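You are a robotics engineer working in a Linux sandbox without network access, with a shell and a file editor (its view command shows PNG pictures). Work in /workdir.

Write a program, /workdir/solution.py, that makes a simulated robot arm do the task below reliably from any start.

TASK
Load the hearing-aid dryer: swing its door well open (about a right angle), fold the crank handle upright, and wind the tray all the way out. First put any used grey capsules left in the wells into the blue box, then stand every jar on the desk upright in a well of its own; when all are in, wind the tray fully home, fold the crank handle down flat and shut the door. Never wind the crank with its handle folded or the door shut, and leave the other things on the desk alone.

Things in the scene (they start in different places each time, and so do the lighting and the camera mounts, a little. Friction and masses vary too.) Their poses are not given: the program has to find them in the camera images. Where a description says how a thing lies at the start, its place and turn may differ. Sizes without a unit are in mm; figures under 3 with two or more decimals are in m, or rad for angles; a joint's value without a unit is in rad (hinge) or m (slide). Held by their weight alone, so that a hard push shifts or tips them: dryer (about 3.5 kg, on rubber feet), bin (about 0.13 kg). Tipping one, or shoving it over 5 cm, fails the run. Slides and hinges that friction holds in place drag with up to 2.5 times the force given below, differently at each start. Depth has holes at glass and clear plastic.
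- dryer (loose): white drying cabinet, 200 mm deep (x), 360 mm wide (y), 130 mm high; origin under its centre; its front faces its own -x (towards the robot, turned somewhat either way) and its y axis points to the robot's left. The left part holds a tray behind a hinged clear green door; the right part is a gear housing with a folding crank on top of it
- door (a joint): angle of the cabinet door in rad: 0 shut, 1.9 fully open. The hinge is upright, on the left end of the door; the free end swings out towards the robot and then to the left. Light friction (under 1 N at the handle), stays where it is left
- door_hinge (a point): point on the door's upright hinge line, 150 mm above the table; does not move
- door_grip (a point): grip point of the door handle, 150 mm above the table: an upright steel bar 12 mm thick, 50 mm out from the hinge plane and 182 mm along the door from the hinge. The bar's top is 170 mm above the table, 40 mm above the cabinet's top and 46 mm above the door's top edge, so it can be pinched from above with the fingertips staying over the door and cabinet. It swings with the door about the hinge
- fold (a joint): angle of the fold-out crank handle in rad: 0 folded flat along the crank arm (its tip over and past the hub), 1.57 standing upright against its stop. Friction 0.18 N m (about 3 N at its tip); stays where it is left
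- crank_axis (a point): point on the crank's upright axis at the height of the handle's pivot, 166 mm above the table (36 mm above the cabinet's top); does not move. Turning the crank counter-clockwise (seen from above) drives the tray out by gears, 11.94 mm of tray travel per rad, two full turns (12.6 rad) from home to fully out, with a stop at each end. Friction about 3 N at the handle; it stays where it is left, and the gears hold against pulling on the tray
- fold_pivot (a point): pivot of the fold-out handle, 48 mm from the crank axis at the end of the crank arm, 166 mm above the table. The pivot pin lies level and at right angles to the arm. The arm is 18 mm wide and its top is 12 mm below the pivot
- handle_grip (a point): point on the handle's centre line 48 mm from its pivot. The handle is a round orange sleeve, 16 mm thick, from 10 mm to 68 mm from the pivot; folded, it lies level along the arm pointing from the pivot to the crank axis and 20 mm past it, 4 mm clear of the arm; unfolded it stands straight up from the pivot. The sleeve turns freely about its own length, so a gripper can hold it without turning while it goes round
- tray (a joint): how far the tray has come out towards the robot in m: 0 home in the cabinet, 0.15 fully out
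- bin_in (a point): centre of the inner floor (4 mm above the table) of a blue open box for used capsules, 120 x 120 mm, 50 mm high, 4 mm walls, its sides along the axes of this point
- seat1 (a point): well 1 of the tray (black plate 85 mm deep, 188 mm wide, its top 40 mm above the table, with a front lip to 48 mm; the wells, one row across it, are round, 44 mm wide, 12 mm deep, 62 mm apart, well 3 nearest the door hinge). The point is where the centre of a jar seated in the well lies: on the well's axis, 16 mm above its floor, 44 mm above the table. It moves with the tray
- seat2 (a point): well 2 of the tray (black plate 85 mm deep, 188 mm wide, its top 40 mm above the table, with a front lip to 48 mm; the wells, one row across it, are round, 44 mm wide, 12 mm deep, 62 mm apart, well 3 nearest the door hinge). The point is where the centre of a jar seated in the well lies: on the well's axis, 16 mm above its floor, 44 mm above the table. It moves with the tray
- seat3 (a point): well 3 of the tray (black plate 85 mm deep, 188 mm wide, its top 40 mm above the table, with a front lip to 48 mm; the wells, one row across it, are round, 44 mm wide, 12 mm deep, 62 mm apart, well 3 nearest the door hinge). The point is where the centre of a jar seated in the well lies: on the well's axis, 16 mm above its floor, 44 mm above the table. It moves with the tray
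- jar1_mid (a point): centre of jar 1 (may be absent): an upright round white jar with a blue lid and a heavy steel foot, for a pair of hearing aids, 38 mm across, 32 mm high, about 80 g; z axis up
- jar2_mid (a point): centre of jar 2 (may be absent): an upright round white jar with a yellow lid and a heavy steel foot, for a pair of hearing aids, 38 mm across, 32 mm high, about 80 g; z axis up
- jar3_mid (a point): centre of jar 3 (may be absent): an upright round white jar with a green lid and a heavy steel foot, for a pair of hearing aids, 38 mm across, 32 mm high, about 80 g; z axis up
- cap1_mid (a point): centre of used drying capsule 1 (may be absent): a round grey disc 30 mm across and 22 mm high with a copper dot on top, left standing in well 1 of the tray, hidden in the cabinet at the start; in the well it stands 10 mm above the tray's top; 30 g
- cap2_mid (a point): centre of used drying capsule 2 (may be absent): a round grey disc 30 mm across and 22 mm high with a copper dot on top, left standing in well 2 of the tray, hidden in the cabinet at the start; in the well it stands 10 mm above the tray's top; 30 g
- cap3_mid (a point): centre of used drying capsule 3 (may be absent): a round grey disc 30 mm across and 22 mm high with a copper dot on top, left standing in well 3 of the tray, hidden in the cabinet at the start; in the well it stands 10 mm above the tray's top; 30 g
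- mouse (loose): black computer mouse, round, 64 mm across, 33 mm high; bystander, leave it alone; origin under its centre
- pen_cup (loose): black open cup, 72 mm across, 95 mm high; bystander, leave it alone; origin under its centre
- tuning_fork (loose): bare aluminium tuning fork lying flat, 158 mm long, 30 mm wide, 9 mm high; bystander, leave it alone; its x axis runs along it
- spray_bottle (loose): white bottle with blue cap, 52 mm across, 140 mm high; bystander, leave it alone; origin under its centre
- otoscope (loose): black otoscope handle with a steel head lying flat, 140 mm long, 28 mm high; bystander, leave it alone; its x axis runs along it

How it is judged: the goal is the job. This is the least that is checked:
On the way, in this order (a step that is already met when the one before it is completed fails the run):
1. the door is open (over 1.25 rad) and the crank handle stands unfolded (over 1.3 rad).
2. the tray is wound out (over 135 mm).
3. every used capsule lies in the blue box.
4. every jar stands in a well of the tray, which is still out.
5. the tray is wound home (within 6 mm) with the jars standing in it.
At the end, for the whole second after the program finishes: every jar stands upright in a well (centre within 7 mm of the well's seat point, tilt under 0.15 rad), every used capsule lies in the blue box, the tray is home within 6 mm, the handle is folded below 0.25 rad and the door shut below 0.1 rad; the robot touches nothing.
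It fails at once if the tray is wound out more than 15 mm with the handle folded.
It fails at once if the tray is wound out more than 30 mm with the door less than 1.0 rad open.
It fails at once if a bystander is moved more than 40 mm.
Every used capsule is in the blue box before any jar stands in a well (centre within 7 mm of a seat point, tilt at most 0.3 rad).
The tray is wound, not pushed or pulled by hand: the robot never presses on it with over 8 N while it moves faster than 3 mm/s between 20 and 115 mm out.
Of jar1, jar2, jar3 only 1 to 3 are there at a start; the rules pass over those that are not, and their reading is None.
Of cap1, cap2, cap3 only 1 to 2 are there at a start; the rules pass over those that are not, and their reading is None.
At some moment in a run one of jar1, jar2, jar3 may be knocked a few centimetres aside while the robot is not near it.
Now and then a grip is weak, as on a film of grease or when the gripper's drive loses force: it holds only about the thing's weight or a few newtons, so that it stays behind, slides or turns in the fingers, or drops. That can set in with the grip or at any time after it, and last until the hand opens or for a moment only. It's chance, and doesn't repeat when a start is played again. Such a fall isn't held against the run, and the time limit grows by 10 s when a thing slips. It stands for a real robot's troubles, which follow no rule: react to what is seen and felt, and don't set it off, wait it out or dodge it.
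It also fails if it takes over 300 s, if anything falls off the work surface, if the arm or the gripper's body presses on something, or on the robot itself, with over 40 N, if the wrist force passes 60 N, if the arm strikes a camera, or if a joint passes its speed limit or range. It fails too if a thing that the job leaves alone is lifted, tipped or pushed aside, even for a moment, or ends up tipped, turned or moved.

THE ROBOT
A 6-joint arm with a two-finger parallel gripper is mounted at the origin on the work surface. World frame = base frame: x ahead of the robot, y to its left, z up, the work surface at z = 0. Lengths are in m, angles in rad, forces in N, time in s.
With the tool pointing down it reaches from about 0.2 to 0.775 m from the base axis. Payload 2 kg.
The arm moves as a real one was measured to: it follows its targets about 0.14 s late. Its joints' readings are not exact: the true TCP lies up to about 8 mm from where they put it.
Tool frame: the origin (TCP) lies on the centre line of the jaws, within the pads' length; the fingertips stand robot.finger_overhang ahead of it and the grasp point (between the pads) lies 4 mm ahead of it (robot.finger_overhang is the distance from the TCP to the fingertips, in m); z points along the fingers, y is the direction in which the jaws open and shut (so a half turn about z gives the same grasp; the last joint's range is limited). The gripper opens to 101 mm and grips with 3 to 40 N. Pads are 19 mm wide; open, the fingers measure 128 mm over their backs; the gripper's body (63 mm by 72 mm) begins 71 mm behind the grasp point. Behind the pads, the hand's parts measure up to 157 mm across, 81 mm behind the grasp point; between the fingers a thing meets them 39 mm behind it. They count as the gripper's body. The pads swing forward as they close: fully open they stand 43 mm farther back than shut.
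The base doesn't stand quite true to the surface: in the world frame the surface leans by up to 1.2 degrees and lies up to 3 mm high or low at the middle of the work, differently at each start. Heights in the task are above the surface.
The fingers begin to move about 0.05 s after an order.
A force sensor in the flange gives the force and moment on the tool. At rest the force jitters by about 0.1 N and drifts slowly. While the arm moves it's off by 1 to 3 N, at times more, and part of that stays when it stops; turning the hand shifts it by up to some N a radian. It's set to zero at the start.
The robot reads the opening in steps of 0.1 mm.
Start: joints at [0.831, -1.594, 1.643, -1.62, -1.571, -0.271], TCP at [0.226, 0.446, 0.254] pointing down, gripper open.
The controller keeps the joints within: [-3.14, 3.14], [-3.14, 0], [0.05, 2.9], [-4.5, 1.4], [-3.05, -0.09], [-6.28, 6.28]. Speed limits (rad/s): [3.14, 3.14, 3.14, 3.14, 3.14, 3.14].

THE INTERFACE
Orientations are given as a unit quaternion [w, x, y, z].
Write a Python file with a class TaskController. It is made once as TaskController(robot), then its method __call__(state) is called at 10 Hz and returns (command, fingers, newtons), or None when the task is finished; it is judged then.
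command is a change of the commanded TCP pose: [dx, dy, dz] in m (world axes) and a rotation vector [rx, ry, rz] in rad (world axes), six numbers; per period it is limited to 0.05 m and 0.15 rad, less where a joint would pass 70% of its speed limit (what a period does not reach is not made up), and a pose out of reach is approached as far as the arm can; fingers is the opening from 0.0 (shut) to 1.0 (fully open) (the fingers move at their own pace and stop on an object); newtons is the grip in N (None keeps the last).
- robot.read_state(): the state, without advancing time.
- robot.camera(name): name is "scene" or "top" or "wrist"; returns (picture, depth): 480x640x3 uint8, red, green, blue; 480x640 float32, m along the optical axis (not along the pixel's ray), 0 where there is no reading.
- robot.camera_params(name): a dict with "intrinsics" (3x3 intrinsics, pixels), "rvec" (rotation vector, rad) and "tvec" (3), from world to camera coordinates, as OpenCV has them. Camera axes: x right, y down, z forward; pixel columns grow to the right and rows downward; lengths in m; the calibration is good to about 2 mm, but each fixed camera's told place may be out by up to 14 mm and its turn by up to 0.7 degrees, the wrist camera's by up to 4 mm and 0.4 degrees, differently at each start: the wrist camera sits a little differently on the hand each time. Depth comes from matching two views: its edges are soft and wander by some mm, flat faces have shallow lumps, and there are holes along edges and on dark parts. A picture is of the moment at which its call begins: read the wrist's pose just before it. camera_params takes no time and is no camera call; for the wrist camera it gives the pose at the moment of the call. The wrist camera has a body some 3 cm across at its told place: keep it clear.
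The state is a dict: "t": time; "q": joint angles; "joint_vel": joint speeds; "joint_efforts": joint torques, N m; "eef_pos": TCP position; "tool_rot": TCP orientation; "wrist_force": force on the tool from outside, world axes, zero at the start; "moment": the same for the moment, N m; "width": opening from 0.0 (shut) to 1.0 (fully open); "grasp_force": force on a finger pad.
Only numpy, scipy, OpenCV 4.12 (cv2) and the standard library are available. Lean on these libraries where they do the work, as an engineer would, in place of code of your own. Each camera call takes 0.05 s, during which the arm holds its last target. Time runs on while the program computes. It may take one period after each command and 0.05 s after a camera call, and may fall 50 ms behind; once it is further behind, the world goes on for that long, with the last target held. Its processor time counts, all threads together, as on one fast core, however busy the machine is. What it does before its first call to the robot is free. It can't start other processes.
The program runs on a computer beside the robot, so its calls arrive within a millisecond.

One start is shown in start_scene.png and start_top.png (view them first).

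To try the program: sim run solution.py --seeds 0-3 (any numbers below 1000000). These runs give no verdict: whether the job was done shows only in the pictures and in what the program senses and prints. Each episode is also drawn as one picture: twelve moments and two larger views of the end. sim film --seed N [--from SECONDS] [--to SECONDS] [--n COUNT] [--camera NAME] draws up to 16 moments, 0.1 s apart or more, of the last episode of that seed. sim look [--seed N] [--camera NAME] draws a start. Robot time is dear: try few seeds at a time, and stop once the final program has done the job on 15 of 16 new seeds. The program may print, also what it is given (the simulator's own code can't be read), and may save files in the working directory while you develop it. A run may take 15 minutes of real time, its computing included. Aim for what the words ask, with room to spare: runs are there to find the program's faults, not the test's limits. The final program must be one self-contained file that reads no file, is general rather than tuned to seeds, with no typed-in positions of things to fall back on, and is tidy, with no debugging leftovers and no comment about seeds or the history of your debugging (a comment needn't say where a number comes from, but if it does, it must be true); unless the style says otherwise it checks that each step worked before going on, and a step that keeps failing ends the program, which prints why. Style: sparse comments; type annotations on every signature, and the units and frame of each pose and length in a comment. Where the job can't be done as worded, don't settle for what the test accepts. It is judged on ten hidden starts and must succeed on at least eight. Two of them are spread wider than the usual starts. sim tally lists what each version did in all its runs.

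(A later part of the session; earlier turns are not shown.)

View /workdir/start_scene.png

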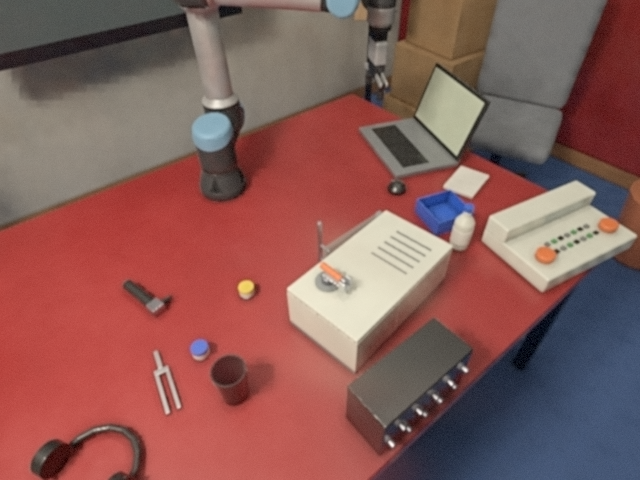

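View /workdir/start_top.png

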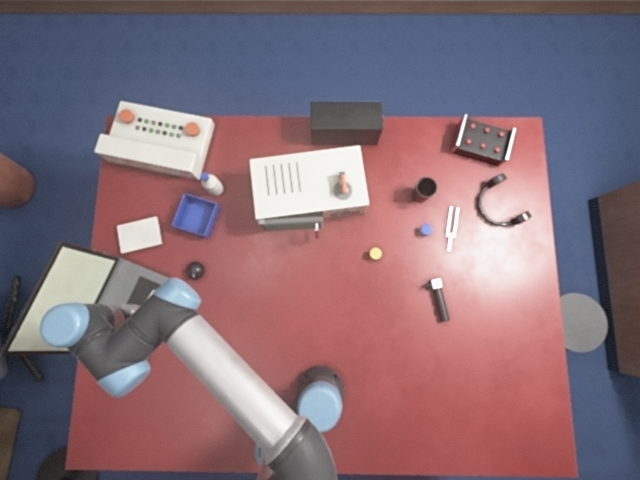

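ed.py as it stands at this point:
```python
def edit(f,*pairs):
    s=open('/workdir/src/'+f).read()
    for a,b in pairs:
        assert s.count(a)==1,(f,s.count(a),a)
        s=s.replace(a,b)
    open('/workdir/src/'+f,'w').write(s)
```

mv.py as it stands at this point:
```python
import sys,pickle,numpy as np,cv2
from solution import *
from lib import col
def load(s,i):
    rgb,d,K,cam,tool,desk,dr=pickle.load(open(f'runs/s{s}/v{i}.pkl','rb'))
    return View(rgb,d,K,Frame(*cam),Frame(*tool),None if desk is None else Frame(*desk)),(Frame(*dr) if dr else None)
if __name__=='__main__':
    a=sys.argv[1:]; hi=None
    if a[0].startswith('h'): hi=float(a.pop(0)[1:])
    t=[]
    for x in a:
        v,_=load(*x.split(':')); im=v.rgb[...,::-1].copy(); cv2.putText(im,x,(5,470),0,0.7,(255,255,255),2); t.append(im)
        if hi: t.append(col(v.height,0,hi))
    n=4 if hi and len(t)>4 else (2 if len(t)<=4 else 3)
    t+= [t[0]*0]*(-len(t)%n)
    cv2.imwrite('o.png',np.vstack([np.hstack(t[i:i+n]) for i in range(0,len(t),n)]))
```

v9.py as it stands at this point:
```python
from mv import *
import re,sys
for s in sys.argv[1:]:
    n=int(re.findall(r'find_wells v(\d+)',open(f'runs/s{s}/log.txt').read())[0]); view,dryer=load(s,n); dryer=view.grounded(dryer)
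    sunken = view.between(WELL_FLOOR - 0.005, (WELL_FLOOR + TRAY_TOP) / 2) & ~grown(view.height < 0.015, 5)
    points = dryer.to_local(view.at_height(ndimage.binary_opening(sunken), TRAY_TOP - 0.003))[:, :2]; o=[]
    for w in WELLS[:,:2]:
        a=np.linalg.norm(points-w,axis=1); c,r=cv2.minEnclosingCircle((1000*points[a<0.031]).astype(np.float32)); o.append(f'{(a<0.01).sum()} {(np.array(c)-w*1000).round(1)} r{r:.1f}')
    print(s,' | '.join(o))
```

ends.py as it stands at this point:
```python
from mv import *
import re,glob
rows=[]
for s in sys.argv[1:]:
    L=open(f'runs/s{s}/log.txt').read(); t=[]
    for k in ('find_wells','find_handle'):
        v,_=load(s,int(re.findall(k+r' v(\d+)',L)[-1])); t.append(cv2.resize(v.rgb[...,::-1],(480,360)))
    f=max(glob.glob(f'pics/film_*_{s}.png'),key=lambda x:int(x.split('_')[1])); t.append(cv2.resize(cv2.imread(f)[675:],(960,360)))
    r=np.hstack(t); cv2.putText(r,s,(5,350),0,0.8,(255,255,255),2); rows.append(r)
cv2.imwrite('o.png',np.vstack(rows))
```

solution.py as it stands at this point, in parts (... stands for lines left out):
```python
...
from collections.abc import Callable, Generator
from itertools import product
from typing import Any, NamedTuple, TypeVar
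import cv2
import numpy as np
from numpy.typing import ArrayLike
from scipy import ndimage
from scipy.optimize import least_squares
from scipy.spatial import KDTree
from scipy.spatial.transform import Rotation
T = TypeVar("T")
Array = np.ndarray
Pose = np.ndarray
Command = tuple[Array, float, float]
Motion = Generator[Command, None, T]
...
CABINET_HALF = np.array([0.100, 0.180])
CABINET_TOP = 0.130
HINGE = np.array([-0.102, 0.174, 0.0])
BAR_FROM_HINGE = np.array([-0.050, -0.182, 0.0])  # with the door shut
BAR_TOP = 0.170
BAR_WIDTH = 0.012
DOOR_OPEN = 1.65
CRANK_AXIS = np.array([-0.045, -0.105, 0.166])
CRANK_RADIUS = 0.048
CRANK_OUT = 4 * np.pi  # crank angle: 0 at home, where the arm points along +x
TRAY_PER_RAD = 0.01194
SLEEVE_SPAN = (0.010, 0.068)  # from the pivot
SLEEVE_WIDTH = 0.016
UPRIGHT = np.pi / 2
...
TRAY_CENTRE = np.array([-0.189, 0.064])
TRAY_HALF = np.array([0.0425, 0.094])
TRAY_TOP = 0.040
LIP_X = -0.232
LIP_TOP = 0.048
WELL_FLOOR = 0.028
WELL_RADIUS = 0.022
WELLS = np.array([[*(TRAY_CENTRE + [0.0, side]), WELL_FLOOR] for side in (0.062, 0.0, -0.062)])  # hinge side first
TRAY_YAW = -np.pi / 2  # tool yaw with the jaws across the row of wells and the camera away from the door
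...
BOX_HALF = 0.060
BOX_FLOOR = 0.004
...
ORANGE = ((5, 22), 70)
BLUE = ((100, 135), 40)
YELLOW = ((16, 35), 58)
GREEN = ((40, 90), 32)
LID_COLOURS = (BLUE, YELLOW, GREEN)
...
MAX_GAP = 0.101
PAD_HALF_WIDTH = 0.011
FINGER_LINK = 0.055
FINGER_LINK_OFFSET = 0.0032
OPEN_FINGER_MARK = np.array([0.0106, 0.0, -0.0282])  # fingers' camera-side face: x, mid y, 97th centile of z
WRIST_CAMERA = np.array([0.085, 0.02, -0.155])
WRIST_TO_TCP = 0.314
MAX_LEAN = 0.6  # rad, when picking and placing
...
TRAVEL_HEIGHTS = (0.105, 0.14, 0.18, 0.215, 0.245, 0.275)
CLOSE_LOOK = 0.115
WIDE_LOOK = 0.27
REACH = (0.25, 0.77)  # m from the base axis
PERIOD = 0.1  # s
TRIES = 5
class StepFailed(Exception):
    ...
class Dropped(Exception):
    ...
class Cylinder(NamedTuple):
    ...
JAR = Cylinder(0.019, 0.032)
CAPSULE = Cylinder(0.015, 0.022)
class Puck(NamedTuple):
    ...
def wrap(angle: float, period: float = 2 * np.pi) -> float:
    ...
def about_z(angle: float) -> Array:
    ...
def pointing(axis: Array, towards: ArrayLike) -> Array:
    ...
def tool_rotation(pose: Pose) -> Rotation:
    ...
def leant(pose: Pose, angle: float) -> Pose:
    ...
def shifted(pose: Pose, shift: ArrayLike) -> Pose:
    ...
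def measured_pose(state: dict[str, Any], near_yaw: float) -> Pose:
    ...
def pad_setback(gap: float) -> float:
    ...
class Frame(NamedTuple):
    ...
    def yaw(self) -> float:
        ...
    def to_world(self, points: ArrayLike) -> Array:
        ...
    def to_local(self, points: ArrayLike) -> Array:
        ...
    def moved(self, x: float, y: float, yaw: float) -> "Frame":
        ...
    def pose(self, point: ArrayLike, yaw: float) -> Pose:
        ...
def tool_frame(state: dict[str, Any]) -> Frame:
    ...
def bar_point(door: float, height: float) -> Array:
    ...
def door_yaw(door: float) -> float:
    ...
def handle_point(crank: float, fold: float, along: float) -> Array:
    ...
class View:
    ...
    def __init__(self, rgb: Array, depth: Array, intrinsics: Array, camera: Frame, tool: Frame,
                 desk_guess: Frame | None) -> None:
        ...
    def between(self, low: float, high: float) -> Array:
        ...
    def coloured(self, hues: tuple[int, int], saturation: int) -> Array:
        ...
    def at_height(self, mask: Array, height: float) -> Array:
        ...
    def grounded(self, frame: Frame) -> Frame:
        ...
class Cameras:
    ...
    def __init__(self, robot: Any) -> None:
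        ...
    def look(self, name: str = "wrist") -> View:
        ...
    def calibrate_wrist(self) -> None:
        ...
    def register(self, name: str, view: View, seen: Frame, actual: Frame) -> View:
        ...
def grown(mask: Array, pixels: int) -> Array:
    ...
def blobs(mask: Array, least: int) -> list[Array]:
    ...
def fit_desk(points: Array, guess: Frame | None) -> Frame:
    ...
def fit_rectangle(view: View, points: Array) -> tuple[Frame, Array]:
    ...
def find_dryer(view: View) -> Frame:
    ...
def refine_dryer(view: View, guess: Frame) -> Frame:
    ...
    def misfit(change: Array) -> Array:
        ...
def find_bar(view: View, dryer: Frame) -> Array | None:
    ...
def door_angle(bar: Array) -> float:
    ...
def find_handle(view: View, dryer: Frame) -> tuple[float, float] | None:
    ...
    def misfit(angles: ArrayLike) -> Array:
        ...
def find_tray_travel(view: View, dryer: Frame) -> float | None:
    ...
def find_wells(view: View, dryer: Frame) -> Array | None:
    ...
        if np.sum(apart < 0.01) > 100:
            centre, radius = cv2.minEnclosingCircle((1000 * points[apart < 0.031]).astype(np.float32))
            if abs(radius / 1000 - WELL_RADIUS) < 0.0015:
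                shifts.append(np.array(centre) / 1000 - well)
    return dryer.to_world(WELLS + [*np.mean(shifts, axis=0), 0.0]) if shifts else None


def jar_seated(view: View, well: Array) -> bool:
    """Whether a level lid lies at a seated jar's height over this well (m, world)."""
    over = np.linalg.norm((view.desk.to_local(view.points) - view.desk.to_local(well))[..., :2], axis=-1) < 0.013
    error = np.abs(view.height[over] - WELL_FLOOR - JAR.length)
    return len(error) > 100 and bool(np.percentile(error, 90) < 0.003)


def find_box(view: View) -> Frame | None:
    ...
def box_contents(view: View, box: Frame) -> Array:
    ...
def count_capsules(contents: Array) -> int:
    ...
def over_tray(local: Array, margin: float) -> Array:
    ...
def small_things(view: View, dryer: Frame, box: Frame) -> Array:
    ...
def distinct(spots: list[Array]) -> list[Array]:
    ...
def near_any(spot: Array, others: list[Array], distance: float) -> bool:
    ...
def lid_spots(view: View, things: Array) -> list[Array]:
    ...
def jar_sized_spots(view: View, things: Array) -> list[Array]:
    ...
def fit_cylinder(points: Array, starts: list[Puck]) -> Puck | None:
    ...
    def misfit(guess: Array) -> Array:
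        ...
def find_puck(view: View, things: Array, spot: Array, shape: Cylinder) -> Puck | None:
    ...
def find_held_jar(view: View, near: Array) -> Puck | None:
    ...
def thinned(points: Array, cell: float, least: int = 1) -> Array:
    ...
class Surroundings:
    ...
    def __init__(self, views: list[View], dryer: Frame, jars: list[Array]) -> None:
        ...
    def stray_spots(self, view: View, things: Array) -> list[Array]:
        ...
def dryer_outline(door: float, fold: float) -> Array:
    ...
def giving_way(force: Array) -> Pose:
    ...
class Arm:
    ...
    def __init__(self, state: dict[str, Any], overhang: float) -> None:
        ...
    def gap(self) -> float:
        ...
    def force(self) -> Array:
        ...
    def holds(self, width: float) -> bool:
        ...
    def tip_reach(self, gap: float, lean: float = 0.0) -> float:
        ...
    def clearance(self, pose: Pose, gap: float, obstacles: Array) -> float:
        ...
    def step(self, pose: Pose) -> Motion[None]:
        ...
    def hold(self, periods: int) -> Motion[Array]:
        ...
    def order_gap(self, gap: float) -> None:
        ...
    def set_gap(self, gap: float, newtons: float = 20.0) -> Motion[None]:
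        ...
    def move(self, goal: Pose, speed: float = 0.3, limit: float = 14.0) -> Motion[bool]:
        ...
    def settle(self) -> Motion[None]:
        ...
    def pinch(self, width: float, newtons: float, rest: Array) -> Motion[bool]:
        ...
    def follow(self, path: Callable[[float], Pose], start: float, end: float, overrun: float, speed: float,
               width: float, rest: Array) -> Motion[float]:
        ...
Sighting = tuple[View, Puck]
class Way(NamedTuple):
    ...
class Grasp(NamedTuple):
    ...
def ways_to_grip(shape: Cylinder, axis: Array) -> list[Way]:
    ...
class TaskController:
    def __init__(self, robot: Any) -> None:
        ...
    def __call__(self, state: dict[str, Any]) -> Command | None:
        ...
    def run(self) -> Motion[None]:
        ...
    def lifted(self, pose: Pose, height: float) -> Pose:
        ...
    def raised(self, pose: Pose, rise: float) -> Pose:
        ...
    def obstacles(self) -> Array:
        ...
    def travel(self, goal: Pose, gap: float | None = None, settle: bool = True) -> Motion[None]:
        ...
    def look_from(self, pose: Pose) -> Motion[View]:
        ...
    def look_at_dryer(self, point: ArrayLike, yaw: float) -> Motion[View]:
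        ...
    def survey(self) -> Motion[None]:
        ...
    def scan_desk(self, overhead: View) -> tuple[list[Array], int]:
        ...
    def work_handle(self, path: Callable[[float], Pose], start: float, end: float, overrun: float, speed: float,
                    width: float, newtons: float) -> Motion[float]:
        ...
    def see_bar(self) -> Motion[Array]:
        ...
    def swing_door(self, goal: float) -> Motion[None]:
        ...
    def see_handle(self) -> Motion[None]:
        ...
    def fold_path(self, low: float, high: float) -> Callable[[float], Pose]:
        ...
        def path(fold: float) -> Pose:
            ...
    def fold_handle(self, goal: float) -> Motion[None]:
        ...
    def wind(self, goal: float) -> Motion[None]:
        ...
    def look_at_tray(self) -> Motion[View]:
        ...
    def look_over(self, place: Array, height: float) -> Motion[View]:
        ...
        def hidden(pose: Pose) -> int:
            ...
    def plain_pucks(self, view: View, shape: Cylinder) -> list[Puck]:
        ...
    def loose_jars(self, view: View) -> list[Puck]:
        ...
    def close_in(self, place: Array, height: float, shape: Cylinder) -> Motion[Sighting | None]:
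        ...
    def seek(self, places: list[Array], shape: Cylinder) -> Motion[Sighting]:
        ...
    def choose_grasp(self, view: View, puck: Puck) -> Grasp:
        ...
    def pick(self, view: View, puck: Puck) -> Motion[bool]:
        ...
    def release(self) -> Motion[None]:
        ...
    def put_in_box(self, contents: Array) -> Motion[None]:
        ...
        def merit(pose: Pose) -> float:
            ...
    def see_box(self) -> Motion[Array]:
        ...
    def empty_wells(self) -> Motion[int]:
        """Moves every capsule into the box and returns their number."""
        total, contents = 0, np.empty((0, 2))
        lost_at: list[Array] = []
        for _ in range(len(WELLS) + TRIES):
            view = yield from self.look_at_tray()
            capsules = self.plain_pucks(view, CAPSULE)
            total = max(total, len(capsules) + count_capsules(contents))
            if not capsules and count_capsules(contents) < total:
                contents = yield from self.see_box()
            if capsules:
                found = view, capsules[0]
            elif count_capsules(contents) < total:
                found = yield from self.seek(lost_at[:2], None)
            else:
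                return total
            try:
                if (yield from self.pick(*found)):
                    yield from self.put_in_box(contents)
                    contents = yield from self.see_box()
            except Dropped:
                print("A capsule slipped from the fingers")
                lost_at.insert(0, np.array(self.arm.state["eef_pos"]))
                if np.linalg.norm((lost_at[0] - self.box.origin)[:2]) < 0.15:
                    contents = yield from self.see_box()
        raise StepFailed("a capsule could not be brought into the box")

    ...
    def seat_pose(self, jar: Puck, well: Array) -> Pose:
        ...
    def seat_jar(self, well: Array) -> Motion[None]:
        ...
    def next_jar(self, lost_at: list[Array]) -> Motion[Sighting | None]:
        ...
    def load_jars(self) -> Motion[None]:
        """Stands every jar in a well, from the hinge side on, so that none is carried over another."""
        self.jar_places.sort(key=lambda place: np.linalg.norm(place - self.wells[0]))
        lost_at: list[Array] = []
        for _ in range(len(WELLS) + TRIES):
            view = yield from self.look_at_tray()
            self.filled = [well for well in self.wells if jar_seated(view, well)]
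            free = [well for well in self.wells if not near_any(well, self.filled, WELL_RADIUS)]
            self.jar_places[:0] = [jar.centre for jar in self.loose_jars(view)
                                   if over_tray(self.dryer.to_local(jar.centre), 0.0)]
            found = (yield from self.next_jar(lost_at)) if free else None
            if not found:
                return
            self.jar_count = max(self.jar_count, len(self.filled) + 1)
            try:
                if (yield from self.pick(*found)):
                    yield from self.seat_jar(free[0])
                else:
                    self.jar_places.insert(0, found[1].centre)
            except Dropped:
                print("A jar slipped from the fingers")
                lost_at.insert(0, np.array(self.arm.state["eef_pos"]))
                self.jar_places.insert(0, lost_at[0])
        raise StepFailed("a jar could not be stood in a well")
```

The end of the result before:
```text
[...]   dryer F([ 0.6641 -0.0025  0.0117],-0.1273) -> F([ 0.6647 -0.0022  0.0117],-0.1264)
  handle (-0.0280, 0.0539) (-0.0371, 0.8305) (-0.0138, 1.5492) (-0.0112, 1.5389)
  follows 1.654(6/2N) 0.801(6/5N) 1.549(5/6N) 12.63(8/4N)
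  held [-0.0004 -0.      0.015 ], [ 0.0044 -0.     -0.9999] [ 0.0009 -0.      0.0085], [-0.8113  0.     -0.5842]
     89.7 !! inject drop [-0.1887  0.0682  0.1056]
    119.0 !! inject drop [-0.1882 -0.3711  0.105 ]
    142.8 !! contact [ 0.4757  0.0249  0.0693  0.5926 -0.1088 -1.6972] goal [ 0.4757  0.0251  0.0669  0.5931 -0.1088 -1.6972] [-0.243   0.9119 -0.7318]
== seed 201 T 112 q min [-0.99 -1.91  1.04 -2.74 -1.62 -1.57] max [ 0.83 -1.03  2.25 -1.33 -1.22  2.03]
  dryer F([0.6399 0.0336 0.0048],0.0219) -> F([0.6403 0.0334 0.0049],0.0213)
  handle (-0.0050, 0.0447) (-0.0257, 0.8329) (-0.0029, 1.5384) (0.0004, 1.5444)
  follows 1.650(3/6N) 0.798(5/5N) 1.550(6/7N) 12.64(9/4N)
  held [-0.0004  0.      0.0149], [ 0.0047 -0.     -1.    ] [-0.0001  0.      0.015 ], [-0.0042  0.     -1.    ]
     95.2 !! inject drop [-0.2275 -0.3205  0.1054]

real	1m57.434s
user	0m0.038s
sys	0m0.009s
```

```bash
cd /workdir; python3 - <<'E'
from ed import edit
edit('c_things.py',('''def jar_seated(view: View, well: Array) -> bool:
    """Whether a level lid lies at a seated jar's height over this well (m, world)."""''','''def level_over(view: View, well: Array, height: float) -> bool:
    """Whether the middle of a well (m, world) shows a level face at this height (m)."""'''),
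("view.height[over] - WELL_FLOOR - JAR.length","view.height[over] - height"))
edit('e_task.py',("jar_seated(view, well)","level_over(view, well, WELL_FLOOR + JAR.length)"),
("self.seek(lost_at[:2], None)","self.seek(lost_at[:2], CAPSULE)"),
('''            else:
                return total
''','''            elif all(level_over(view, well, WELL_FLOOR) for well in self.wells):
                return total
            else:
                raise StepFailed("a well holds something that doesn't look like a capsule")
'''))
E
cat src/*.py > solution.py; grep -n 'colour' src/e_task.py; cat > v13.py <<'E'
from mv import *
import re
for s in (0,1,2,3,4,5,7,8,9,10,11,13,100,101,102,103,200,201):
    L=open(f'runs/s{s}/log.txt').read(); n=int(re.findall(r'find_wells v(\d+)',L[:L.index('empty_wells ->')])[-1]); v,d=load(s,n); o=[]
    for w in find_wells(v,d):
        over=np.linalg.norm((v.desk.to_local(v.points)-v.desk.to_local(w))[...,:2],axis=-1)<0.013; o.append(f'{over.sum()}:{np.percentile(abs(v.height[over]-WELL_FLOOR),90)*1000:.1f}')
    print(s,*o,end=' | ')
E
python3 v13.py; echo
cat > fin.py <<'E'
import sys,re,glob,subprocess,cv2,numpy as np
txt=open('last.txt').read(); rows=[]
for s,T in re.findall(r'seed (\d+): \w+ \(([\d.]+) s',txt):
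    f=max(glob.glob(f'pics/film_*_{s}.png'),key=lambda x:int(x.split('_')[1])); im=cv2.imread(f); T=float(T)
    o=subprocess.run(f'sim film --seed {s} --from {T-56.5:.1f} --to {T-53.5:.1f} --n 4 --camera wrist',shell=True,capture_output=True,text=True).stdout
    p=cv2.imread(re.search(r'/\S+png',o).group(0)); p=cv2.resize(p,(1200,int(p.shape[0]*1200/p.shape[1])))
    if p.shape[0]<400: p=np.vstack([p[:,:600],p[:,600:]])
    r=np.hstack([cv2.resize(im[:225,:300],(480,360)),cv2.resize(p,(480,360)),cv2.resize(im[675:],(960,360))]); cv2.putText(r,s,(5,350),0,0.8,(255,255,255),2); rows.append(r)
cv2.imwrite('o.png',np.vstack(rows))
E
sim run solution.py --seeds 300-303 | tee last.txt; python3 fin.py
```

View /workdir/o.png

```text
135:        """Spots (m, world) on the desk with a jar's size or a lid's colour, and how many have both."""
266:        """The things of this shape on the tray or the desk that show no lid colour in a wrist view."""
0 1090:1.1 1416:1.1 1903:1.1 | 1 1088:1.0 1414:1.1 1895:1.2 | 2 1079:1.2 1398:1.2 1861:1.2 | 3 1104:1.0 1431:1.1 1917:1.2 | 4 1061:1.0 1396:1.1 1845:1.2 | 5 1093:1.1 1429:1.1 1899:1.2 | 7 1096:1.0 1417:1.1 1875:1.2 | 8 1104:1.0 1428:1.1 1892:1.2 | 9 1109:1.0 1445:1.1 1940:1.1 | 10 1085:1.1 1392:1.1 1866:1.2 | 11 1088:1.0 1386:1.2 1833:1.2 | 13 1117:1.0 1433:1.1 1934:1.2 | 100 1103:1.0 1421:1.1 1894:1.2 | 101 1087:1.0 1411:1.1 1888:1.2 | 102 1072:1.0 1371:1.1 1833:1.2 | 103 1098:1.0 1421:1.1 1884:1.2 | 200 1087:1.1 1406:1.1 1868:1.2 | 201 1084:1.1 1397:1.1 1859:1.2 | 
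seed 300: ran (170.64 s, 1.74 s of it while the program computed)
  peaks (forces smoothed over 0.04 s; joint_speed as a share of its limit): {'wrist_N': 12.54, 'joint_speed': 0.67}
  printed:
    Done: 1 capsule(s) in the box, 3 jar(s) in the shut dryer
seed 301: ran (168.53 s, 1.53 s of it while the program computed)
  peaks (forces smoothed over 0.04 s; joint_speed as a share of its limit): {'wrist_N': 10.28, 'joint_speed': 0.57}
  printed:
    Done: 2 capsule(s) in the box, 2 jar(s) in the shut dryer
seed 302: ran (173.61 s, 1.96 s of it while the program computed)
  peaks (forces smoothed over 0.04 s; joint_speed as a share of its limit): {'wrist_N': 10.84, 'joint_speed': 0.55}
  printed:
    A capsule slipped from the fingers
    Done: 1 capsule(s) in the box, 3 jar(s) in the shut dryer
seed 303: ran (151.15 s, 1.4 s of it while the program computed)
  peaks (forces smoothed over 0.04 s; joint_speed as a share of its limit): {'wrist_N': 11.62, 'joint_speed': 0.63}
  printed:
    Done: 1 capsule(s) in the box, 2 jar(s) in the shut dryer
seed 300 drawn, picture: /workdir/pics/film_44_300.png
seed 301 drawn, picture: /workdir/pics/film_44_301.png
seed 302 drawn, picture: /workdir/pics/film_44_302.png
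seed 303 drawn, picture: /workdir/pics/film_44_303.png
4 run
```

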